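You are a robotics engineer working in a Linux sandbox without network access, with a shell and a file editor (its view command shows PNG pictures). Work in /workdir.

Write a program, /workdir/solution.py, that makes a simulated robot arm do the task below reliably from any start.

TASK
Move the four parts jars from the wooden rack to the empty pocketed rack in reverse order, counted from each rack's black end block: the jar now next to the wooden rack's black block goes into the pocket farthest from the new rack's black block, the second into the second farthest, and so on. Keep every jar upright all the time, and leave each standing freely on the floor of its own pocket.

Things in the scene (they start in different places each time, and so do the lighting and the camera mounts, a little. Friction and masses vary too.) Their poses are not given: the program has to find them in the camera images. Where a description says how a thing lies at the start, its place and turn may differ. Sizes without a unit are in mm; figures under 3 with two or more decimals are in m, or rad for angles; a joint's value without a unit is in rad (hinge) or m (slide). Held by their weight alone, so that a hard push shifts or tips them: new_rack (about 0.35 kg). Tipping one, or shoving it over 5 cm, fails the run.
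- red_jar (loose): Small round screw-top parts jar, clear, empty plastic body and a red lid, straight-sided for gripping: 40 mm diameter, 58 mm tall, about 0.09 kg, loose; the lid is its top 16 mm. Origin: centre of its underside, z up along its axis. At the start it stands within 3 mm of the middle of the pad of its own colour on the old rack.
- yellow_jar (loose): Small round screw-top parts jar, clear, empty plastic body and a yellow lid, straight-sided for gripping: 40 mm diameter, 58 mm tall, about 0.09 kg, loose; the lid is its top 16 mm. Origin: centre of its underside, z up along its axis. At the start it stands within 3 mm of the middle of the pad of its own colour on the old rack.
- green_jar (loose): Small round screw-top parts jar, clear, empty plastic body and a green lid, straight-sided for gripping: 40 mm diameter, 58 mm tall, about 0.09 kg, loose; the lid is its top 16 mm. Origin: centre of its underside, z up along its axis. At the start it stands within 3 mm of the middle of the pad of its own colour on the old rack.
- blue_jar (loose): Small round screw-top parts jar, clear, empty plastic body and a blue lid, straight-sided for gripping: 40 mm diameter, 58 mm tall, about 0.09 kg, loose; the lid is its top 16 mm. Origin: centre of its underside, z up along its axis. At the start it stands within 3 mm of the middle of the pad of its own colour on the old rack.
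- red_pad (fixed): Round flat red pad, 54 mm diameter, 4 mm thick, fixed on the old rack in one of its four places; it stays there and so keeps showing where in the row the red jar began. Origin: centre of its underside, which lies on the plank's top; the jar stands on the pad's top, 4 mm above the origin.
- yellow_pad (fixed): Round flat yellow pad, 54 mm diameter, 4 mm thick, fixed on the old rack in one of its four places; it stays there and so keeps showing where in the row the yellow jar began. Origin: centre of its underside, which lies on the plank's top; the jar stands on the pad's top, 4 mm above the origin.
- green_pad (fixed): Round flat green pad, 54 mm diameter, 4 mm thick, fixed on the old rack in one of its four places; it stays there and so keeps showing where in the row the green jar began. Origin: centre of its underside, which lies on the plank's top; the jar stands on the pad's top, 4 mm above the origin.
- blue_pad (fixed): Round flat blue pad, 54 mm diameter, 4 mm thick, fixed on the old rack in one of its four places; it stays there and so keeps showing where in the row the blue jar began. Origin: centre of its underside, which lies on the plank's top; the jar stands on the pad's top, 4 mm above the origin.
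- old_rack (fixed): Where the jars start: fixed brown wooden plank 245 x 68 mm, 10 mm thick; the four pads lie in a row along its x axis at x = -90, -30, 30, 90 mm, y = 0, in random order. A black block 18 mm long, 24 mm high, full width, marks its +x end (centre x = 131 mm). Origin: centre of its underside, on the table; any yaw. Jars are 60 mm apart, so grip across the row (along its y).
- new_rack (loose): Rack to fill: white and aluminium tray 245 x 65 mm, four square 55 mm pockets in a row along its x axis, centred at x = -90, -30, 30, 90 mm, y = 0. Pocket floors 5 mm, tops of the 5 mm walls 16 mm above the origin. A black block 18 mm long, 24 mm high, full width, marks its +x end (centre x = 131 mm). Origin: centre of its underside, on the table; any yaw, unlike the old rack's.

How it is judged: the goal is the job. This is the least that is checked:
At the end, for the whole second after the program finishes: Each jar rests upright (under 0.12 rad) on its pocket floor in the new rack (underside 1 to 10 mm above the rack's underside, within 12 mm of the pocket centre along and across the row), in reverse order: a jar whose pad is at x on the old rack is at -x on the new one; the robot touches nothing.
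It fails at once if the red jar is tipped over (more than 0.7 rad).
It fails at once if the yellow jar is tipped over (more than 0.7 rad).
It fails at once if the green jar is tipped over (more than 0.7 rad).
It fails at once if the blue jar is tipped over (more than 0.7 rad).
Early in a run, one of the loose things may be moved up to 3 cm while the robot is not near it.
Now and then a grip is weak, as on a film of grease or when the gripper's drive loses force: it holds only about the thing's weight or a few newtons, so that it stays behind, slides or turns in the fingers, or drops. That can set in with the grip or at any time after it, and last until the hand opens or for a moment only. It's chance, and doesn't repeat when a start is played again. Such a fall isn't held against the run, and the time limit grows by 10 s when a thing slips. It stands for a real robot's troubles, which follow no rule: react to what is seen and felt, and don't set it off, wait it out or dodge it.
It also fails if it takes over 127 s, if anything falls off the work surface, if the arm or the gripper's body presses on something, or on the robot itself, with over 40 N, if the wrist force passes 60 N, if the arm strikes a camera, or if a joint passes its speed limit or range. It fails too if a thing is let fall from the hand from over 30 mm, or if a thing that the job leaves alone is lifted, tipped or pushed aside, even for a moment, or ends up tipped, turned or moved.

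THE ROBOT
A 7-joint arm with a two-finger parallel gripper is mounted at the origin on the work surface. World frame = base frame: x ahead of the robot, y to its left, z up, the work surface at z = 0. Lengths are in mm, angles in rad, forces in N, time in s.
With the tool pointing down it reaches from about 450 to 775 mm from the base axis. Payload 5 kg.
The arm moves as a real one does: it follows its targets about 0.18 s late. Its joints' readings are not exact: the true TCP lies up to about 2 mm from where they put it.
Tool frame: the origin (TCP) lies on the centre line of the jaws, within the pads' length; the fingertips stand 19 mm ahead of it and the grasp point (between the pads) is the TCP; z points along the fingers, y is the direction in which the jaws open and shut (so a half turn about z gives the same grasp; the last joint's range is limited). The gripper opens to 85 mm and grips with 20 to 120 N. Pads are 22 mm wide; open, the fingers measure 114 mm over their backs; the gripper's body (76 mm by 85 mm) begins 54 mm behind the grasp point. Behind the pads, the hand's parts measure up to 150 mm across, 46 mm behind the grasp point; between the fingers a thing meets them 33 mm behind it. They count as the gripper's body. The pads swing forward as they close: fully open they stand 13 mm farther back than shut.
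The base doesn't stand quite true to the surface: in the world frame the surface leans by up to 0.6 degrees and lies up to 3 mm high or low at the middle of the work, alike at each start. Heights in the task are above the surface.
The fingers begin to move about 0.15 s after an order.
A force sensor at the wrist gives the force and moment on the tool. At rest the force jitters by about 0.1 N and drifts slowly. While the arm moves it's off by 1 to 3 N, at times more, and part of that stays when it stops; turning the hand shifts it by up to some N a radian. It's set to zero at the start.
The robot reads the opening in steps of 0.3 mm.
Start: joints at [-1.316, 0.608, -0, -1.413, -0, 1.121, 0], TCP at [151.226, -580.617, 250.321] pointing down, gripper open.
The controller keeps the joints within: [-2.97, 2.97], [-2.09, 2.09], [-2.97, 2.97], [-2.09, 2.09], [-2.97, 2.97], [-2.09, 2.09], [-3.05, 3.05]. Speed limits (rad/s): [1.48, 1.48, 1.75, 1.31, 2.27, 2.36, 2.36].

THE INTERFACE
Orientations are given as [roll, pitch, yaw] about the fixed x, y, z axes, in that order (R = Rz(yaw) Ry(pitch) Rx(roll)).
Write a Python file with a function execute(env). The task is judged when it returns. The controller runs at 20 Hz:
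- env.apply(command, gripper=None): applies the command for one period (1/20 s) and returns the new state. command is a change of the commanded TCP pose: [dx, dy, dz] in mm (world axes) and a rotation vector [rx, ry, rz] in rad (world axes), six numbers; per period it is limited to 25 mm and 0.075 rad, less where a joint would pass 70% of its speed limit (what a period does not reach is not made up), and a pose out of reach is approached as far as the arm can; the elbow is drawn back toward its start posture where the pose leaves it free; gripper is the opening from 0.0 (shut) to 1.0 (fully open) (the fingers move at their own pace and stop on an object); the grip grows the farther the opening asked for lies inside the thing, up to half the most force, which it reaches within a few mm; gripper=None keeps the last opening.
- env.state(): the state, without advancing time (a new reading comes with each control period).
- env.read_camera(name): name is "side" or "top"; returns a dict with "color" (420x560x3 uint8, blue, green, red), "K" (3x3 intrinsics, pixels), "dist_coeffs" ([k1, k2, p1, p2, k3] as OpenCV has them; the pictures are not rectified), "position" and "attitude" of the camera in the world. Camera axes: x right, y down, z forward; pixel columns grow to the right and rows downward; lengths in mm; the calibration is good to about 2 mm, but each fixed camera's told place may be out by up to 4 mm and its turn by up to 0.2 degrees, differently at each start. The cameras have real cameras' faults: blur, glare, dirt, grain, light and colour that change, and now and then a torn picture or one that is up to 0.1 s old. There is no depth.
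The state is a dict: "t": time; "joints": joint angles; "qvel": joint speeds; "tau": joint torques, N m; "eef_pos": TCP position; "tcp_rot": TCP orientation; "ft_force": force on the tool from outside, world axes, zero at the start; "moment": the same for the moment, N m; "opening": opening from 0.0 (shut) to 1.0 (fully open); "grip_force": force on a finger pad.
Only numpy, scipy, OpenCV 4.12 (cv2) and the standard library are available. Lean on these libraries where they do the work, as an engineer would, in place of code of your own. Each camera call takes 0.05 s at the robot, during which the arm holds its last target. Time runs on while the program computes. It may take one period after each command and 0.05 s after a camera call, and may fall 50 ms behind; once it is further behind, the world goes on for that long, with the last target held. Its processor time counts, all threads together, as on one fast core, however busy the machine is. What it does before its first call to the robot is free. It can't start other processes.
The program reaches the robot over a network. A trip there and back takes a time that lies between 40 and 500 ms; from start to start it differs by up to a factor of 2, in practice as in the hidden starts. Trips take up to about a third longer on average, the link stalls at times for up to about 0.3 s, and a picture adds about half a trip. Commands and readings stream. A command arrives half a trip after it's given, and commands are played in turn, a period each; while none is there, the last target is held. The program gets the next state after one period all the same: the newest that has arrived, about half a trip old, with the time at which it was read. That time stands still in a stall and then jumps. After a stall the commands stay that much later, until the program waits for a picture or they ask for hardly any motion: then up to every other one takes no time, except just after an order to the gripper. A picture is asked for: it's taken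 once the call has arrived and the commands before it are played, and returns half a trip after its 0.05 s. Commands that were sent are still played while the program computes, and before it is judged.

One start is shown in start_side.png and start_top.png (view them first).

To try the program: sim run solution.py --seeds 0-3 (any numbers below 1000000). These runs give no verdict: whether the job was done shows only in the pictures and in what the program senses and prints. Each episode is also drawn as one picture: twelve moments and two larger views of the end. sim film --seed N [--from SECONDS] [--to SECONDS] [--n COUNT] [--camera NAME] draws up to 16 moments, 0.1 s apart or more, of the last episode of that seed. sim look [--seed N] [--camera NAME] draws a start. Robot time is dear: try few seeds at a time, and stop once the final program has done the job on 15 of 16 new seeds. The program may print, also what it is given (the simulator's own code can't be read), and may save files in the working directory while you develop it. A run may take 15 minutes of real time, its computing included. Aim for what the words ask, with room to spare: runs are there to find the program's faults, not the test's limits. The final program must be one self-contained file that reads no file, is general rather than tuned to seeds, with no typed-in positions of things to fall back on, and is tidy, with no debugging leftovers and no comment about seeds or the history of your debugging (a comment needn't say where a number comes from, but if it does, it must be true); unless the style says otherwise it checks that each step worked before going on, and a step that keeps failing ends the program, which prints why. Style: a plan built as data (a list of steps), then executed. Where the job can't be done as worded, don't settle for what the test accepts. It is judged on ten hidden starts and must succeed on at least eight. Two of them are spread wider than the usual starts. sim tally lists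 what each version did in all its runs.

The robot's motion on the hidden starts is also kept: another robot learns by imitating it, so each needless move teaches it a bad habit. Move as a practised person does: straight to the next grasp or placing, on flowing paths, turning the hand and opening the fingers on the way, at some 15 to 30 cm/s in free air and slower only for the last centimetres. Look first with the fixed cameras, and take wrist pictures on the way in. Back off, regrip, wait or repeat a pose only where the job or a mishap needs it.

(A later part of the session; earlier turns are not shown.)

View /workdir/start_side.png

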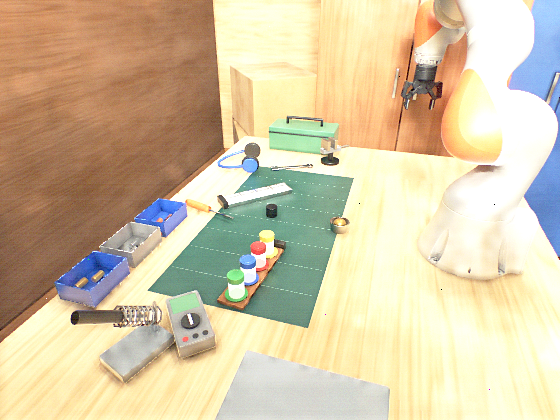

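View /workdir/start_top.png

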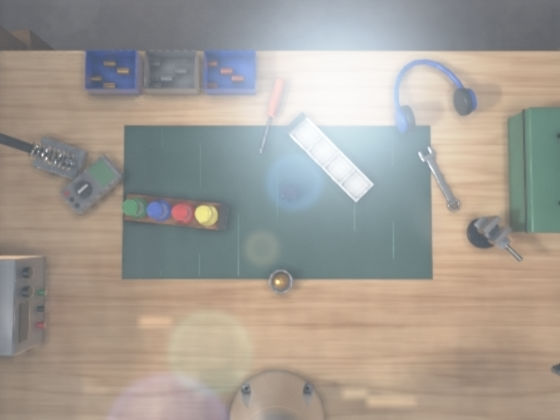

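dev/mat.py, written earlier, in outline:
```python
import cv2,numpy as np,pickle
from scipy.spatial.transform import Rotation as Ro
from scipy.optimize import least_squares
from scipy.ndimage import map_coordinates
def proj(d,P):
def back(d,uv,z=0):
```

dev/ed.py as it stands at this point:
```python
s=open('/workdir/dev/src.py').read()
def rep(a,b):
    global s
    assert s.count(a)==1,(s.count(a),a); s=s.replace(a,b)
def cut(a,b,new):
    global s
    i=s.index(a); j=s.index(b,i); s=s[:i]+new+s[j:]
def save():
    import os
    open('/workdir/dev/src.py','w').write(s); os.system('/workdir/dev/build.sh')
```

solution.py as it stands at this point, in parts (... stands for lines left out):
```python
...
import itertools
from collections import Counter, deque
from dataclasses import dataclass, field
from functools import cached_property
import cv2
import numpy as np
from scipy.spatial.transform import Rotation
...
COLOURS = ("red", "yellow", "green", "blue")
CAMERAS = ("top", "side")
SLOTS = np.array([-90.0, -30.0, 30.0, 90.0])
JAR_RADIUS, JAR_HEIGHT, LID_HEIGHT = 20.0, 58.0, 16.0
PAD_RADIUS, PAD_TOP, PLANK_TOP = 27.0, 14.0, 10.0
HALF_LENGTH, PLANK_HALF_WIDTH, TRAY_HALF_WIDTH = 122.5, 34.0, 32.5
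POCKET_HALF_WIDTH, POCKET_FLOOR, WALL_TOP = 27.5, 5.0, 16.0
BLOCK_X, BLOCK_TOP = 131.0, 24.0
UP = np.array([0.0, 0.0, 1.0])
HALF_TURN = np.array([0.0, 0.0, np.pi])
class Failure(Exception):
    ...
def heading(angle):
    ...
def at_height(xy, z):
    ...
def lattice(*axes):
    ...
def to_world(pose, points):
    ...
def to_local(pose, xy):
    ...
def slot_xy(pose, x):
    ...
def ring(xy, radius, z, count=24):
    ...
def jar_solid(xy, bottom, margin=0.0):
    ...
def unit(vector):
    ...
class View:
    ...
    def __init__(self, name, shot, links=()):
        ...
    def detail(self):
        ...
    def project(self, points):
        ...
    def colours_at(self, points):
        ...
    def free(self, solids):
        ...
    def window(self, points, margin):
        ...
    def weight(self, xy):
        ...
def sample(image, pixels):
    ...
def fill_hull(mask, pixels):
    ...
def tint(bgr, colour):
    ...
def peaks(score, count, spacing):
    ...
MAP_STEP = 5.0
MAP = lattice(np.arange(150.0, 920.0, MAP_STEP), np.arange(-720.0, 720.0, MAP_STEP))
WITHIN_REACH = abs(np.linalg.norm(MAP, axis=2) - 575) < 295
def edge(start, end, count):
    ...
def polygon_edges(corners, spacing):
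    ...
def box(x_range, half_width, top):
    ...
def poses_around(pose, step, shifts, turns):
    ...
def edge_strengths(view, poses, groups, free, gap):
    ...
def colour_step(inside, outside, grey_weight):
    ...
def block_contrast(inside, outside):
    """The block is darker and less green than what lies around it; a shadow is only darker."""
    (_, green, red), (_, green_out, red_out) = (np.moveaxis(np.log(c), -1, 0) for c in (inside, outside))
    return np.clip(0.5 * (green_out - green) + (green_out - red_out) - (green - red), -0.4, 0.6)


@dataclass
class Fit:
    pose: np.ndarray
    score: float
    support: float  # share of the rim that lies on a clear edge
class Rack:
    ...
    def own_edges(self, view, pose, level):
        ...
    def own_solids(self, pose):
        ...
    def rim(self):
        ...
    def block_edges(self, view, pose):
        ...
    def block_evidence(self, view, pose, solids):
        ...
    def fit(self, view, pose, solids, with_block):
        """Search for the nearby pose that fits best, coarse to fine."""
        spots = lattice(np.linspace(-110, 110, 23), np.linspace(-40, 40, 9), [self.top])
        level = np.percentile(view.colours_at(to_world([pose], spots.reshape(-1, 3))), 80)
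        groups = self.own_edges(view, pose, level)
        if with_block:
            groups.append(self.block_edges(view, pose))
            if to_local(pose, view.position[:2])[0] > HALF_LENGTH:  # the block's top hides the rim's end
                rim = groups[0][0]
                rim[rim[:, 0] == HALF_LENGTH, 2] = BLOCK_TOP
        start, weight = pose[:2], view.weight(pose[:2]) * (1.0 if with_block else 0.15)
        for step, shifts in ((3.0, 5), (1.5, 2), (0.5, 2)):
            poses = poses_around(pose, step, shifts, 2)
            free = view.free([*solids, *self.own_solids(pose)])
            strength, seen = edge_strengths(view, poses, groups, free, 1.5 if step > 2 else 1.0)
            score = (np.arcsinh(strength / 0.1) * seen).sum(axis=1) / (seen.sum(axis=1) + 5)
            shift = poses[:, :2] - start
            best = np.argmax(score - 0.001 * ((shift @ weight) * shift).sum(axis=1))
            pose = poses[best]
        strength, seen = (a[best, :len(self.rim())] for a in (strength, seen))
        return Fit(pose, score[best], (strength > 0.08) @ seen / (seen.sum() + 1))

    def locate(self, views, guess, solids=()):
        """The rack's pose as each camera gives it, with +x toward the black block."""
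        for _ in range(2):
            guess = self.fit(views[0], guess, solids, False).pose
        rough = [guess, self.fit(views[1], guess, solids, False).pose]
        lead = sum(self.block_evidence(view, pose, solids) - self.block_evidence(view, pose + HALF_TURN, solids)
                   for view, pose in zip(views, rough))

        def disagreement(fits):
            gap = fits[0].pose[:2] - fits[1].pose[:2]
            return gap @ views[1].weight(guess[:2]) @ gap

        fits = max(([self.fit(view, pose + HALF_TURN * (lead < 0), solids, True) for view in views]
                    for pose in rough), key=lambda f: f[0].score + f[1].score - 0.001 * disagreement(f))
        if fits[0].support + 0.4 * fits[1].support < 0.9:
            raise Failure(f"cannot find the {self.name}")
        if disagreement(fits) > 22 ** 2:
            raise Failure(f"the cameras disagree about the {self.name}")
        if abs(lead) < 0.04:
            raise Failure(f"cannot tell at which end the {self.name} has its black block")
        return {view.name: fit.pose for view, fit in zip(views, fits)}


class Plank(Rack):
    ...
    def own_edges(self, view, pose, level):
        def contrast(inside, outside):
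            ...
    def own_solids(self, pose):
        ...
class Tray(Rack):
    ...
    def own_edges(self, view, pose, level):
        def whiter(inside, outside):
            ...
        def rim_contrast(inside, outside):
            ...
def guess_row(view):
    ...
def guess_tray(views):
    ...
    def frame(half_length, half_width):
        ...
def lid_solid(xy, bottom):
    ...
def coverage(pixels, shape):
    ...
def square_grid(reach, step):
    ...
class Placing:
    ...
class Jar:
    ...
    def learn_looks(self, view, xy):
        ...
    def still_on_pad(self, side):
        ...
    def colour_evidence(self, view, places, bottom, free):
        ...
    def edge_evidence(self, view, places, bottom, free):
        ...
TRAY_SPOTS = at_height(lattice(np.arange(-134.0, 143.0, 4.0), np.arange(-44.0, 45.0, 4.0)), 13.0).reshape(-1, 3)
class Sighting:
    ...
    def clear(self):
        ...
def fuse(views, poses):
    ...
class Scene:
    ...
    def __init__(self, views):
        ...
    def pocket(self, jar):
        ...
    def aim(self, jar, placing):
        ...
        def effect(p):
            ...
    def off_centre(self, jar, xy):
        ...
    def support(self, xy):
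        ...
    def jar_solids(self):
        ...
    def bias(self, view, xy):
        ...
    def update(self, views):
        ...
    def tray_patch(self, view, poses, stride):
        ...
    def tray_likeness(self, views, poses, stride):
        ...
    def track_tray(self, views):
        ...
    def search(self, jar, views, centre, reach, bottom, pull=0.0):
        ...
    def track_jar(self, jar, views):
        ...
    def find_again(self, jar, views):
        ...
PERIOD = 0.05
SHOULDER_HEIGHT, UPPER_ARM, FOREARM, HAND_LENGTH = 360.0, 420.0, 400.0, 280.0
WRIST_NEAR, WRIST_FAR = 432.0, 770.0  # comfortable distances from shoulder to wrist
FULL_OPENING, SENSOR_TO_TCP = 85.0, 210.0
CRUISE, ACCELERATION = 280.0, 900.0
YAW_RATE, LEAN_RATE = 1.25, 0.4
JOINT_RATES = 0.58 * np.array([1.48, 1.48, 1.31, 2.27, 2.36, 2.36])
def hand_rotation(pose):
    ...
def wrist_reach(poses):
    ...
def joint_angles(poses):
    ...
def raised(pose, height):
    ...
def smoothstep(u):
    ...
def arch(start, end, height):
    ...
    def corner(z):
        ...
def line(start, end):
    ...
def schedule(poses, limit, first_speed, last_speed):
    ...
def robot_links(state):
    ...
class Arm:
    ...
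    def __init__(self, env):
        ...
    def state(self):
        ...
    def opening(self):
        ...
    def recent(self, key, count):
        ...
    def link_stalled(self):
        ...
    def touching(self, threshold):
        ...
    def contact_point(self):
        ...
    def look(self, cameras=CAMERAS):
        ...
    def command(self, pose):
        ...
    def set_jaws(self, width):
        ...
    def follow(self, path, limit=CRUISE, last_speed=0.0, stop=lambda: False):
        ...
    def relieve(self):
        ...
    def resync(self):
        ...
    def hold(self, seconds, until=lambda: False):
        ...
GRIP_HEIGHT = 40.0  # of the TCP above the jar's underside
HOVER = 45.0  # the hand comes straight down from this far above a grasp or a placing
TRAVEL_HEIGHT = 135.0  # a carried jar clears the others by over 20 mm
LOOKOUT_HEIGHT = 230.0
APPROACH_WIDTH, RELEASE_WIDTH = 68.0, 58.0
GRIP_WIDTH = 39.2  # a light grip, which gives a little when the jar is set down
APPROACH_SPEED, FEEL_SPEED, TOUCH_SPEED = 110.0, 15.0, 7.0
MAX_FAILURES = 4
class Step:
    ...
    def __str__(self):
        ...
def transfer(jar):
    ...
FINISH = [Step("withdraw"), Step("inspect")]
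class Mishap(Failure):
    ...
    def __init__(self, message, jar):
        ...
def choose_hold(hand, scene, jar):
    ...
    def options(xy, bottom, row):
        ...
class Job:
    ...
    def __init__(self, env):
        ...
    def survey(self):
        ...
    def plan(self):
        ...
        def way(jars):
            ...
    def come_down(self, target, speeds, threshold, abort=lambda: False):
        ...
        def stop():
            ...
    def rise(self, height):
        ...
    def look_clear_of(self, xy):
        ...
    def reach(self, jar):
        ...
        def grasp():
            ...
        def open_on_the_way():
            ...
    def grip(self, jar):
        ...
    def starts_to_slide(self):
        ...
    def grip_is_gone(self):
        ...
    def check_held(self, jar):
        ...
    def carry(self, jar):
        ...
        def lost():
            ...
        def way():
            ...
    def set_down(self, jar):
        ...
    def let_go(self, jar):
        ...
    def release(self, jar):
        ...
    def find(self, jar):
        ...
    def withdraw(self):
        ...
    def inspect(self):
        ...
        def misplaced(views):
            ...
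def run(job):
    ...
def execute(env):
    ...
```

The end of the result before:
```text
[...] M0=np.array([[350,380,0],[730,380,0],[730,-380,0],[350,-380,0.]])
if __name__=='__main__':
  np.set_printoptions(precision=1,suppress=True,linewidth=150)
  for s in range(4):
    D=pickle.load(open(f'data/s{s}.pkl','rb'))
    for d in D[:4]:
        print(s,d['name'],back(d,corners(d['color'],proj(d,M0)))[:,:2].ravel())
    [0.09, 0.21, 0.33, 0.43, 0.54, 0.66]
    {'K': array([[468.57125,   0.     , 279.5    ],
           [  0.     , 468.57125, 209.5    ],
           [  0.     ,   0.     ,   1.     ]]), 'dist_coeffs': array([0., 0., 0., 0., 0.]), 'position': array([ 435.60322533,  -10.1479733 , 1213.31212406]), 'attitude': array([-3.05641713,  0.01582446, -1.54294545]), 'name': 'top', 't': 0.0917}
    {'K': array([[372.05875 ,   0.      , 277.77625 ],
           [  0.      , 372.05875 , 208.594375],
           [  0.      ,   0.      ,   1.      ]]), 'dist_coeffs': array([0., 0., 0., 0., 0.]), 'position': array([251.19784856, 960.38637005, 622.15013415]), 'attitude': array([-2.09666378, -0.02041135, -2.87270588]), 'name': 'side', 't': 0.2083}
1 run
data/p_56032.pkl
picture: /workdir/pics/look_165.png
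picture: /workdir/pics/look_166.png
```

```bash
cd /workdir; cat > dev/t10.py <<'E'
import sys,pickle; sys.path.insert(0,'.')
from solution import *
np.set_printoptions(precision=2,suppress=True,linewidth=200)
D=pickle.load(open(sys.argv[1],'rb'))
cv2.imwrite('pics/m0.png',cv2.resize(np.hstack([D[0]['color'],D[1]['color']]),None,fx=1.7,fy=1.7))
for i in (0,2,4):
    V=[View(d['name'],d) for d in D[i:i+2]]
    for v in V:
        g=guess_row(v); print(v.name,g)
        try: print('  ',Plank().locate(V,g[1]))
        except Failure as f: print('  ',f)
        p=g[1]
        for _ in range(2): f=Plank().fit(V[0],p,(),False); p=f.pose
        print('   ',f, Plank().fit(V[1],p,(),False))
E
python3 dev/t10.py data/p_56032.pkl
```

View /workdir/pics/m0.png

```text
top (np.float64(-0.9359728519819592), array([ 658.75, -153.75,    1.22]), ['red', 'blue', 'green', 'yellow'])
   cannot find the wooden rack
    Fit(pose=array([ 655.75, -150.25,    1.24]), score=np.float32(0.72585636), support=np.float32(0.42849463)) Fit(pose=array([ 659.25, -155.25,    1.22]), score=np.float32(2.1996615), support=np.float32(0.97396255))
side (np.float64(-0.3551797310272039), array([ 666.25, -173.75,    1.23]), ['red', 'blue', 'green', 'yellow'])
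   cannot find the wooden rack
    Fit(pose=array([ 655.75, -150.75,    1.24]), score=np.float32(0.72732025), support=np.float32(0.4566958)) Fit(pose=array([ 659.75, -155.75,    1.22]), score=np.float32(2.194273), support=np.float32(0.9477977))
top (np.float64(-0.9138560120962476), array([ 658.75, -153.75,    1.22]), ['red', 'blue', 'green', 'yellow'])
   cannot find the wooden rack
    Fit(pose=array([ 655.75, -150.75,    1.23]), score=np.float32(0.73050815), support=np.float32(0.42354432)) Fit(pose=array([ 658.75, -156.25,    1.23]), score=np.float32(2.1800578), support=np.float32(0.9738562))
side (np.float64(-0.453586531797891), array([ 666.25, -173.75,    1.22]), ['red', 'blue', 'green', 'yellow'])
   cannot find the wooden rack
    Fit(pose=array([ 655.75, -150.75,    1.23]), score=np.float32(0.72951657), support=np.float32(0.42221278)) Fit(pose=array([ 658.75, -155.75,    1.23]), score=np.float32(2.1798368), support=np.float32(0.9738134))
top (np.float64(-0.9653161004050601), array([ 657.5 , -153.75,    1.21]), ['red', 'blue', 'green', 'yellow'])
   cannot find the wooden rack
    Fit(pose=array([ 655.5 , -150.75,    1.24]), score=np.float32(0.71492046), support=np.float32(0.42187577)) Fit(pose=array([ 658.  , -155.75,    1.22]), score=np.float32(2.1949189), support=np.float32(0.9741727))
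side (np.float64(-0.16974823691812185), array([ 665.  , -172.5 ,    1.24]), ['red', 'blue', 'green', 'yellow'])
   cannot find the wooden rack
    Fit(pose=array([ 655.5 , -151.  ,    1.24]), score=np.float32(0.71790123), support=np.float32(0.46143928)) Fit(pose=array([ 658.  , -157.  ,    1.22]), score=np.float32(2.1934586), support=np.float32(0.97427654))
```

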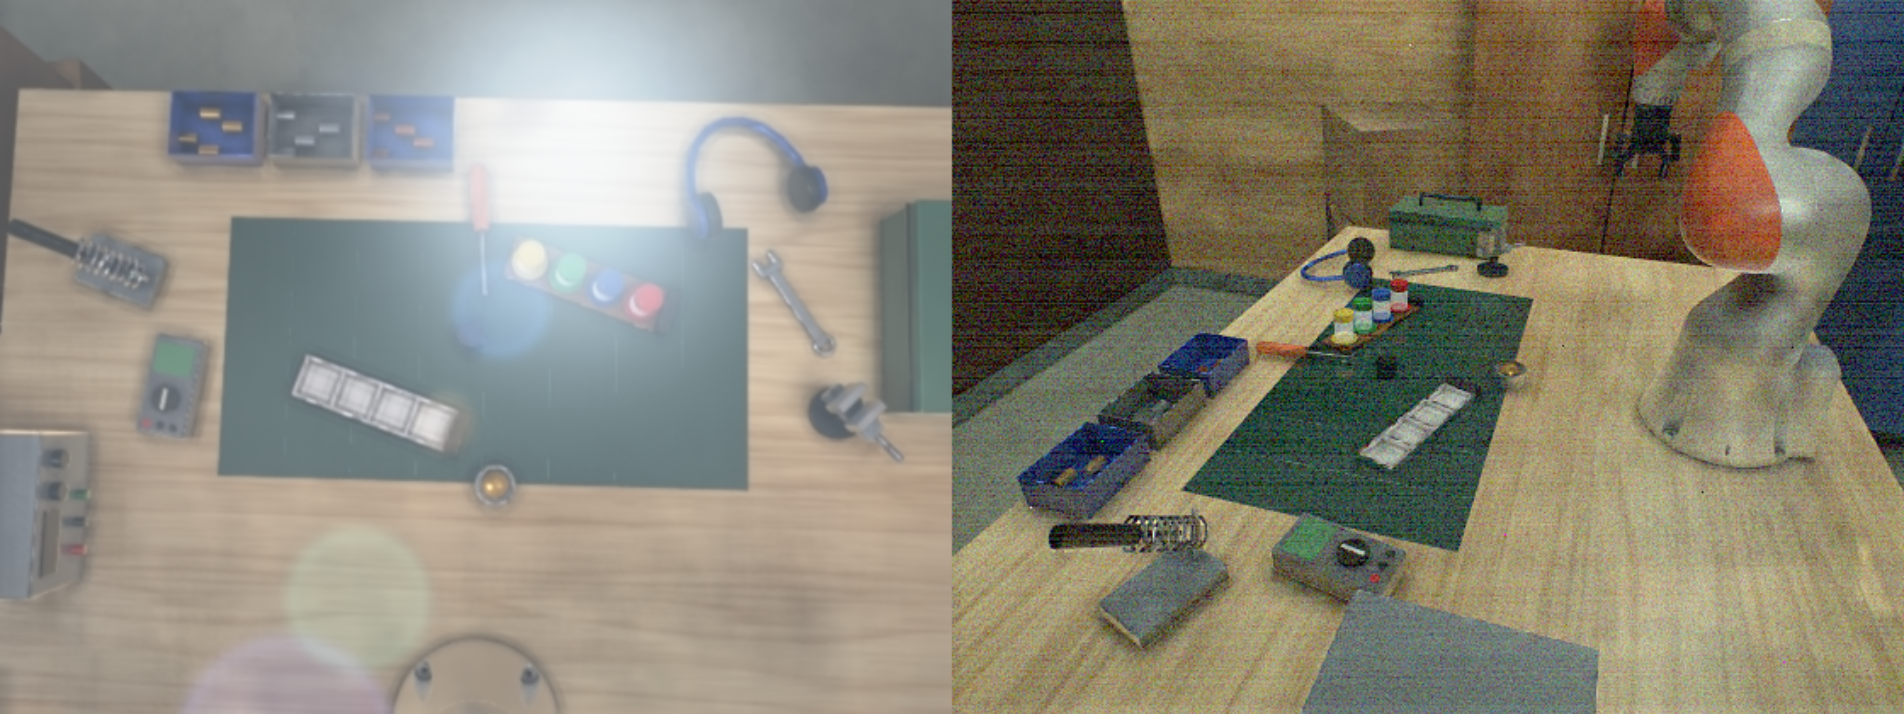

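```bash
cd /workdir; time (for s in $(seq 80 239); do for c in top side; do f=$(sim look --seed $s --camera $c | sed 's/picture: //'); mv $f looks/${c}_$s.png; done; done); ls looks | wc -l; nproc
```

```text
480
4

real	8m6.838s
user	0m11.638s
sys	0m3.074s
```

```bash
cd /workdir; cat > dev/mkset3.py <<'E'
import sys; sys.path.insert(0,'dev')
from mat import *
from multiprocessing import Pool
M=np.array([[350,400,0],[750,400,0],[750,-400,0],[350,-400,0.]])
D=pickle.load(open('data/s0.pkl','rb'))
nom={'top':([450,0,1195],[-3.085,0,-1.57]),'side':([238,968,613],[-2.088,0,-2.86])}
sc=np.array([12,12,12,.02,.02,.02])
def one(s):
    rng=np.random.default_rng(s); out={}
    for d0 in D[:2]:
        c=d0['name']; d=dict(d0); d['color']=cv2.imread(f'looks/{c}_{s}.png'); x0=np.r_[nom[c][0],nom[c][1]]
        mk=lambda x: dict(d,position=x[:3],attitude=x[3:]); best=None
        for k in range(30):
            C=corners(d['color'],proj(mk(x0),M)) if k==0 else corners(d['color'],proj(mk(x0+rng.normal(size=6)*sc*.6),M),8)
            C=corners(d['color'],C,3)
            r=least_squares(lambda x:np.r_[(proj(mk(x),M)-C).ravel()/.3,(x-x0)/sc],x0,x_scale=sc)
            if best is None or r.cost<best.cost: best=r
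            if best.cost<8: break
        if best.cost>12: print(s,c,round(best.cost,1))
        out[c]=mk(best.x)
    return s,out
cv2.setNumThreads(1)
with Pool(4) as p: pickle.dump(dict(p.map(one,range(80,240))),open('data/set2.pkl','wb'))
E
OMP_NUM_THREADS=1 python3 dev/mkset3.py
cat > dev/t11.py <<'E'
import sys,pickle,time; sys.path.insert(0,'.')
from solution import *
from multiprocessing import Pool
np.set_printoptions(precision=1,suppress=True,linewidth=200)
S=pickle.load(open('data/set.pkl','rb')); S.update(pickle.load(open('data/set2.pkl','rb')))
D=pickle.load(open('data/p_56032.pkl','rb')); S[1007]={'top':D[0],'side':D[1]}
def one(s):
    d=S[s]
    try: sc=Scene([View(c,d[c]) for c in CAMERAS])
    except Failure as f: print(s,f); return s,None
    return s,(sc.plank,sc.tray,[j.colour for j in sc.jars],sc.plank_bias,sc.tray_bias)
if __name__=='__main__':
    with Pool(4) as p: pickle.dump(dict(p.map(one,list(S))),open('data/res2.pkl','wb'))
E
OMP_NUM_THREADS=1 python3 dev/t11.py
```

```text
81 side 12.6
88 side 109.8
180 side 280.8
139 side 185.4
140 top 27.9
140 side 31.7
115 side 31.6
210 side 78.3
212 side 16.1
1007 cannot find the wooden rack
```

```bash
cd /workdir; cat > dev/show3.py <<'E'
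import sys,pickle; sys.path.insert(0,'.'); sys.path.insert(0,'dev')
from t11 import *
R=pickle.load(open('data/res2.pkl','rb'))
G=lattice(np.arange(-50,50,1.6),np.arange(-165,165,1.6))[...,::-1]
seeds=[s for s in S if s>=80 and R[s]]
for page in range(2):
    tiles=[]
    for s in seeds[page*80:page*80+80]:
        p,t,cols,pb,tb=R[s]; v=View('top',S[s]['top'])
        row=[]
        for pose,z in ((p,14),(t,16)):
            im=v.colours_at(to_world(pose,at_height(G,z).reshape(-1,3)).reshape(G.shape[:2]+(3,)))
            lo,hi=np.percentile(im,[0.5,99]); row.append((255*np.clip((im-lo)/(hi-lo),0,1)**.6).astype(np.uint8))
        im=np.ascontiguousarray(np.hstack(row))
        for c,x in zip(cols,SLOTS): cv2.rectangle(im,(int((x+165)/1.6)-10,0),(int((x+165)/1.6)+10,4),{'red':(0,0,255),'yellow':(0,255,255),'green':(0,255,0),'blue':(255,0,0)}[c],-1)
        cv2.putText(im,str(s),(0,12),0,.38,(255,255,255)); im[-2:]=255; im[:,-3:]=255; tiles.append(im)
    cv2.imwrite(f'pics/m{page}.png',np.vstack([np.hstack(tiles[i:i+4]) for i in range(0,80,4)]))
E
python3 dev/show3.py
```

View /workdir/pics/m0.png

View /workdir/pics/m1.png

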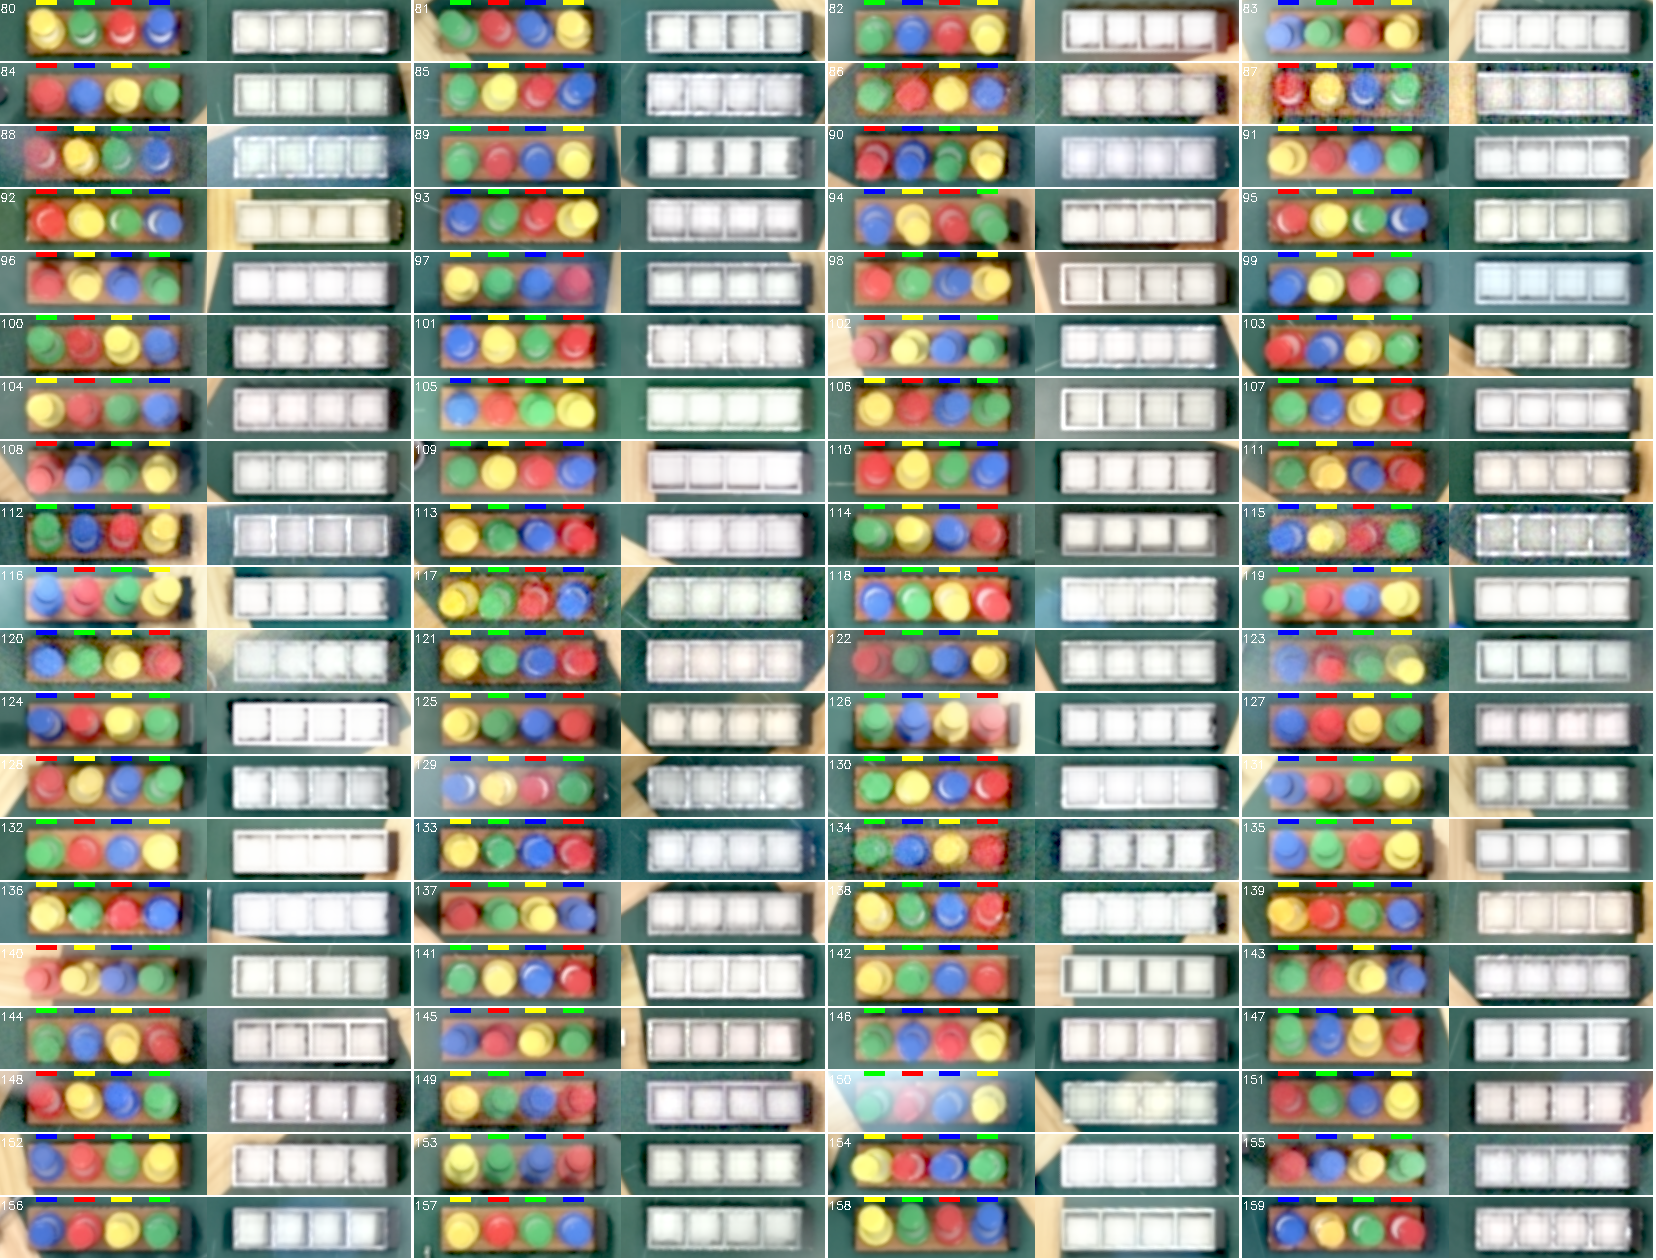

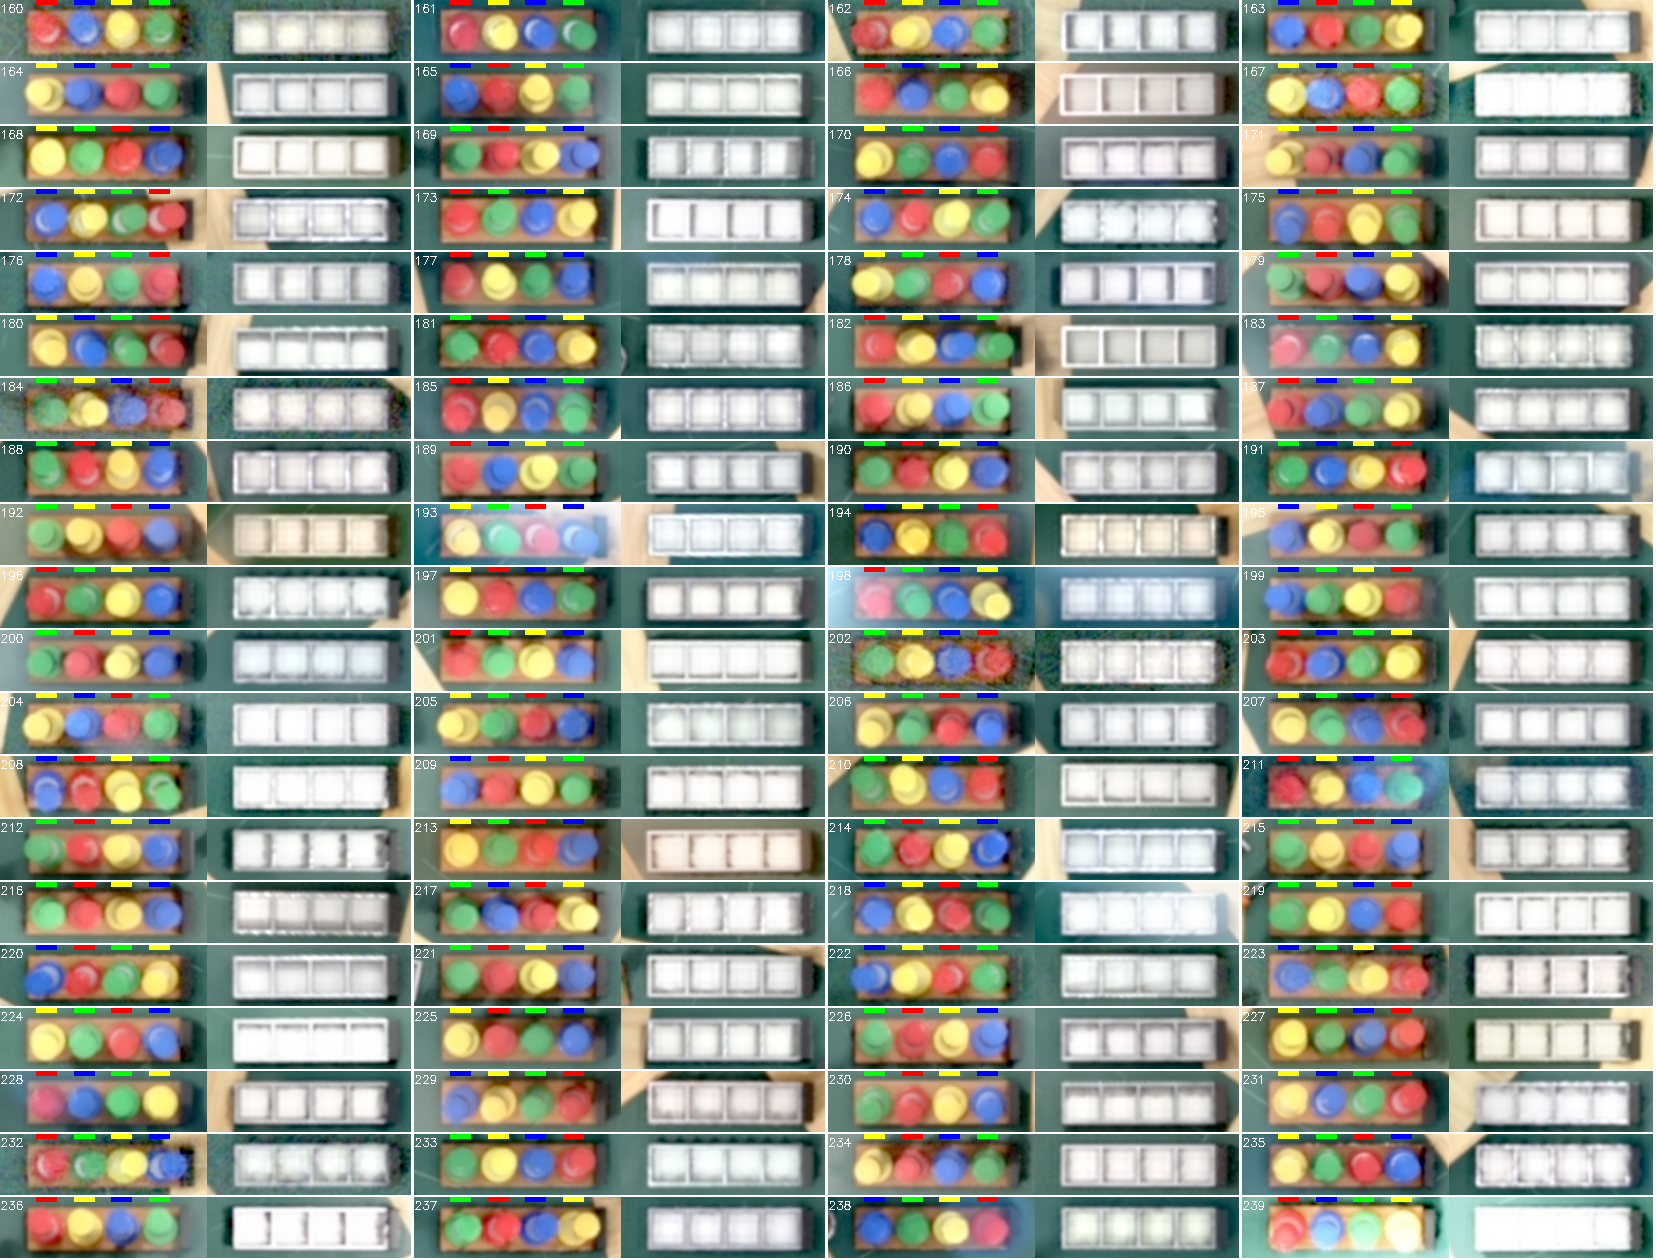

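```bash
cd /workdir/dev; python3 - <<'E'
from ed import *
rep('''        strength, seen = (a[best, :len(self.rim())] for a in (strength, seen))
        return Fit(pose, score[best], (strength > 0.08) @ seen / (seen.sum() + 1))''',
'''        beside = pose + at_height(12 * heading(pose[2] + np.pi / 4 * np.arange(1, 8, 2)), 0.0)
        strength, seen = edge_strengths(view, np.vstack([pose, beside]), groups[:1], free, 1.5)
        stands_out = strength[0] > 1.5 * np.median(strength[1:], axis=0) + 0.01
        return Fit(pose, score[best], stands_out @ seen[0] / (seen[0].sum() + 1))''')
rep("# share of the rim that lies on a clear edge","# share of the rim that has more contrast than the places beside it")
save()
E
cd ..; cat > dev/t12.py <<'E'
import sys,pickle; sys.path.insert(0,'.'); sys.path.insert(0,'dev')
from t11 import *
np.set_printoptions(precision=2)
R=pickle.load(open('data/res2.pkl','rb'))
def one(s):
    V=[View(c,S[s][c]) for c in CAMERAS]; rng=np.random.default_rng(s)
    if R[s]: p,t,_,pb,tb=R[s]
    else: p=np.array([656,-151,1.23+np.pi]); t=guess_tray(V); pb=tb={'top':[0,0],'side':[0,0]}
    out=[]
    for rack,pose,b in ((Plank(),p,pb),(Tray(),t,tb)):
        out+=[rack.fit(v,pose+[*b[v.name],0],(),True).support for v in V]
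        q=np.r_[rng.uniform(400,800),rng.uniform(-500,500),rng.uniform(0,6)]
        out+=[rack.fit(v,q,(),True).support for v in V]
    return out
with Pool(4) as p: A=np.array(p.map(one,list(S)))
print(A[-1]); print(np.percentile(A,[0,1,5,50,90,99,100],axis=0))
B=A[:,::2]+.4*A[:,1::2]; print(np.percentile(B,[0,1,5,50,90,99,100],axis=0)); print(np.array(list(S))[np.argsort(B,axis=0)[:4]])
E
OMP_NUM_THREADS=1 python3 dev/t12.py
```

```text
[0.55 0.36 0.09 0.26 0.97 0.95 0.07 0.26]
[[0.5  0.26 0.04 0.03 0.7  0.25 0.   0.  ]
 [0.54 0.29 0.04 0.04 0.79 0.28 0.02 0.02]
 [0.58 0.34 0.07 0.07 0.89 0.36 0.03 0.05]
 [0.68 0.57 0.17 0.25 0.98 0.8  0.15 0.2 ]
 [0.73 0.73 0.26 0.35 0.98 0.98 0.28 0.31]
 [0.78 0.82 0.39 0.44 0.98 0.98 0.44 0.42]
 [0.79 0.88 0.65 0.47 0.98 0.98 0.54 0.46]]
[[0.66 0.1  1.05 0.03]
 [0.71 0.11 1.07 0.06]
 [0.76 0.14 1.1  0.1 ]
 [0.9  0.27 1.29 0.23]
 [0.99 0.38 1.38 0.37]
 [1.05 0.48 1.38 0.56]
 [1.08 0.79 1.38 0.72]]
[[  20  142  107  156]
 [  87  135   75   77]
 [1007    0  228  178]
 [ 141  193  190  218]]
```

```bash
cd /workdir/dev; python3 - <<'E'
from ed import *
rep("fits[1].support < 0.9","fits[1].support < 0.5")
save()
E
cd ..; cp data/res2.pkl data/res2_old.pkl; OMP_NUM_THREADS=1 python3 dev/t11.py; sim run dev/traced.py --seeds 1007; ls pics | grep film | tail
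```

```text
seed 1007: ran (32.97 s, 0.82 s of it while the program computed)
  peaks (forces smoothed over 0.04 s; joint_speed as a share of its limit): {'wrist_N': 34.15, 'joint_speed': 0.58}
  printed:
    the new rack has moved by 18 mm
    done: all four jars stand in their pockets
    REC 56032
seed 1007 drawn, picture: /workdir/pics/film_37_1007.png
1 run
film_35_1002.png
film_35_1003.png
film_35_1004.png
film_35_1005.png
film_35_1006.png
film_37_1007.png
film_5_0.png
film_7_0.png
film_7_1.png
film_8_2.png
```

View /workdir/pics/film_37_1007.png

```bash
cd /workdir; cat data/r_56032.txt
```

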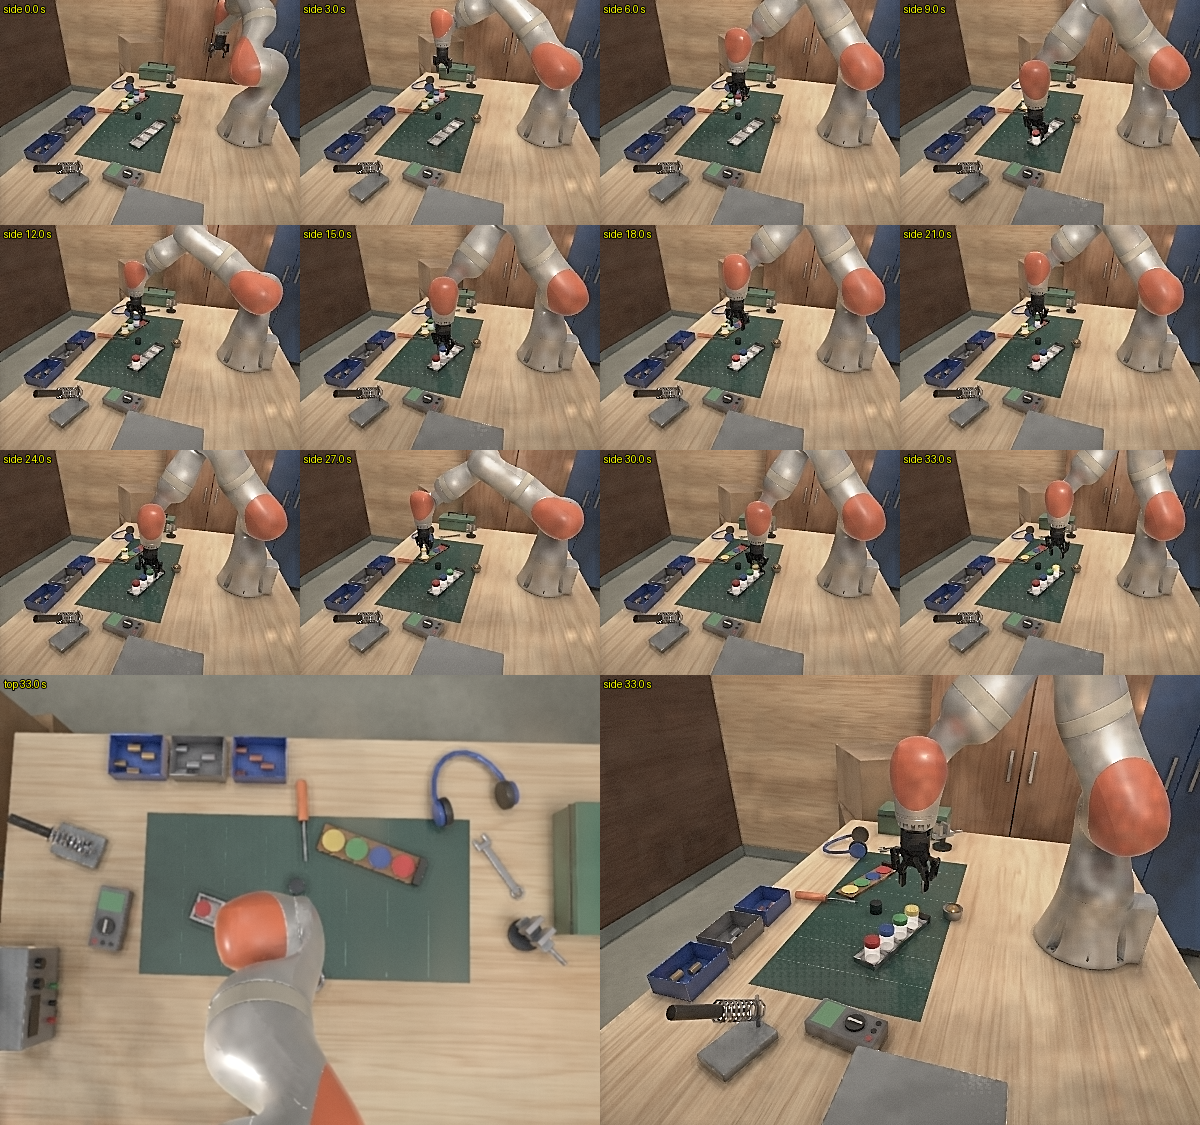

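```text
reach (red jar) 0.000
jar red [0.3] [0.94] [-2.98  3.27] | [0.34] [0.94] [-3.09  3.8 ]
grip (red jar) 3.950
jar yellow [0.09 0.45] [0.1 1. ] [0.63 1.51] | [0.12 0.51] [0.15 1.  ] [0.59 1.62]
jar green [0.09 0.26] [0.1  0.97] [ 2.63 -2.26] | [0.14 0.31] [0.2  0.98] [ 2.63 -2.4 ]
jar blue [-0.    0.02] [0.   0.38] [ 0.13 -3.86] | [-0.    0.07] [0.   0.31] [-0.22 -6.31]
tray -0.028 0.844 2.000 [ 14. -12.   0.]
carry (red jar) 4.375
forces 12.898 12.901
tray 0.792 0.792 0.929 [0. 0. 0.]
set down (red jar) 6.775
touch True 1.969 [508.12 235.49  46.97  -1.9    0.  ] False
release (red jar) 8.542
jar yellow [0.1 0. ] [0.1 0. ] [3.56 2.41] | [ 0.16 -0.  ] [ 0.21 -0.  ] [3.38 3.21]
jar green [0.09 0.  ] [0.1 0. ] [ 3.92 -2.02] | [0.24 0.  ] [ 0.35 -0.  ] [ 4.23 -2.  ]
jar blue [0.11 0.  ] [0.11 0.  ] [ 4.06 -1.21] | [0.2 0. ] [ 0.28 -0.  ] [ 4.2  -1.16]
tray 0.808 0.809 1.197 [-0.7 -0.7  0. ]
reach (blue jar) 8.942
jar blue [0.49] [0.94] [ 0.69 -1.97] | [0.51] [0.94] [ 0.66 -2.47]
grip (blue jar) 11.958
jar yellow [0.09 0.45] [0.1 1. ] [1.36 1.6 ] | [0.12 0.49] [0.15 1.  ] [1.3  1.72]
jar green [-0.    0.06] [0.  0.5] [-0.18 -4.41] | [-0.    0.14] [-0.    0.35] [  1.31 -11.31]
jar red [0.81 0.17] [1. 1.] [-0.34  0.23] | [0.81 0.17] [1. 1.] [-0.34  0.23]
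placing error [-0.34  0.23] in pocket [-0.11 -0.4 ]
tray 0.854 0.854 1.628 [0. 0. 0.]
carry (blue jar) 12.400
forces 12.962 12.964
tray 0.791 0.794 0.698 [ 0.  -0.6  0. ]
set down (blue jar) 14.450
touch True -0.549 [489.12 178.5   46.42  -1.9    0.  ] False
release (blue jar) 16.267
jar yellow [0.1 0.6] [0.1 1. ] [ 1.12 -0.54] | [0.14 0.59] [0.15 1.  ] [ 1.08 -0.51]
jar green [ 0.09 -0.  ] [0.1 0. ] [ 3.53 -1.67] | [ 0.21 -0.03] [0.3  0.03] [ 3.61 -1.66]
jar red [0.   0.07] [0.   0.82] [ 0.34 -4.84] | [0.   0.18] [0.   0.68] [ 1.58 -8.54]
tray 0.733 0.733 0.668 [-0.7 -0.6  0. ]
reach (green jar) 16.692
jar green [0.44] [0.95] [ 0.95 -4.92] | [0.52] [0.94] [ 1.35 -7.52]
grip (green jar) 19.375
jar yellow [0.   0.26] [0.   0.58] [-1.08 -2.58] | [-0.   0.3] [0.   0.51] [-0.95 -3.07]
jar blue [0.98 0.44] [1. 1.] [ 1.48 -1.89] | [0.99 0.44] [1. 1.] [ 1.48 -1.89]
placing error [ 1.18 -1.71] in pocket [1.31 2.01]
jar red [0.7  0.05] [1. 1.] [0.42 0.26] | [0.7  0.05] [1. 1.] [0.42 0.26]
tray 0.846 0.846 1.150 [0. 0. 0.]
carry (green jar) 19.825
forces 13.006 13.011
tray 0.812 0.813 0.537 [0.7 0.  0. ]
set down (green jar) 21.625
touch True -0.436 [469.1  122.51  45.98  -1.9    0.  ] False
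release (green jar) 23.392
jar yellow [0.1  0.62] [0.1 1. ] [1.15 0.94] | [0.15 0.65] [0.15 1.  ] [1.14 0.97]
jar blue [0.   0.01] [0.   0.72] [ 0.46 -4.67] | [0.   0.12] [0.   0.53] [ -0.61 -11.04]
jar red [0.   0.22] [-0.  1.] [ 2.13 -3.95] | [-0.    0.26] [0. 1.] [ 2.15 -4.03]
tray 0.640 0.653 0.331 [ 0.7 -0.6  0. ]
reach (yellow jar) 23.775
jar yellow [0.56] [0.99] [-0.49  2.63] | [0.6] [1.] [-0.56  2.82]
grip (yellow jar) 26.358
jar green [-0.16  0.5 ] [0.67 0.94] [ 2.15 -5.38] | [-0.03  0.6 ] [0.46 0.96] [ 2.29 -6.15]
jar blue [0.92 0.29] [1. 1.] [-0.43  0.47] | [0.93 0.29] [1. 1.] [-0.43  0.47]
jar red [0.59 0.19] [1. 1.] [ 0.29 -1.14] | [0.59 0.19] [1. 1.] [ 0.29 -1.14]
tray 0.828 0.828 0.670 [0. 0. 0.]
carry (yellow jar) 26.792
forces 13.053 13.057
tray 0.796 0.813 0.372 [ 1.4 -0.6  0. ]
set down (yellow jar) 28.492
touch True -0.487 [449.79  65.71  45.5   -1.9    0.  ] False
release (yellow jar) 30.308
jar green [0.   0.15] [0.   0.61] [ 3.53 -4.45] | [0.   0.25] [-0.    0.56] [ 3.91 -6.44]
jar blue [0.   0.32] [-0.  1.] [ 1.38 -2.33] | [-0.    0.34] [0. 1.] [ 1.37 -2.35]
jar red [0.88 0.07] [1. 1.] [0.13 0.67] | [0.88 0.07] [1. 1.] [0.13 0.67]
tray 0.759 0.771 0.393 [0.7 0.7 0. ]
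withdraw 30.692
inspect 31.342
jar yellow [0.   0.43] [0.   0.97] [ 1.57 -3.64] | [0.   0.46] [0.   0.97] [ 1.61 -3.91]
jar green [0.   0.42] [0.   0.94] [ 3.05 -5.17] | [-0.    0.51] [0.   0.95] [ 3.1  -5.73]
jar blue [0.   0.17] [-0.  1.] [ 1.36 -2.13] | [-0.    0.19] [0. 1.] [ 1.32 -2.14]
jar red [0.59 0.18] [0.74 1.  ] [ 0.27 -2.02] | [0.59 0.2 ] [0.68 1.  ] [ 0.28 -2.05]
tray 0.711 0.713 0.334 [0.  0.6 0. ]
```

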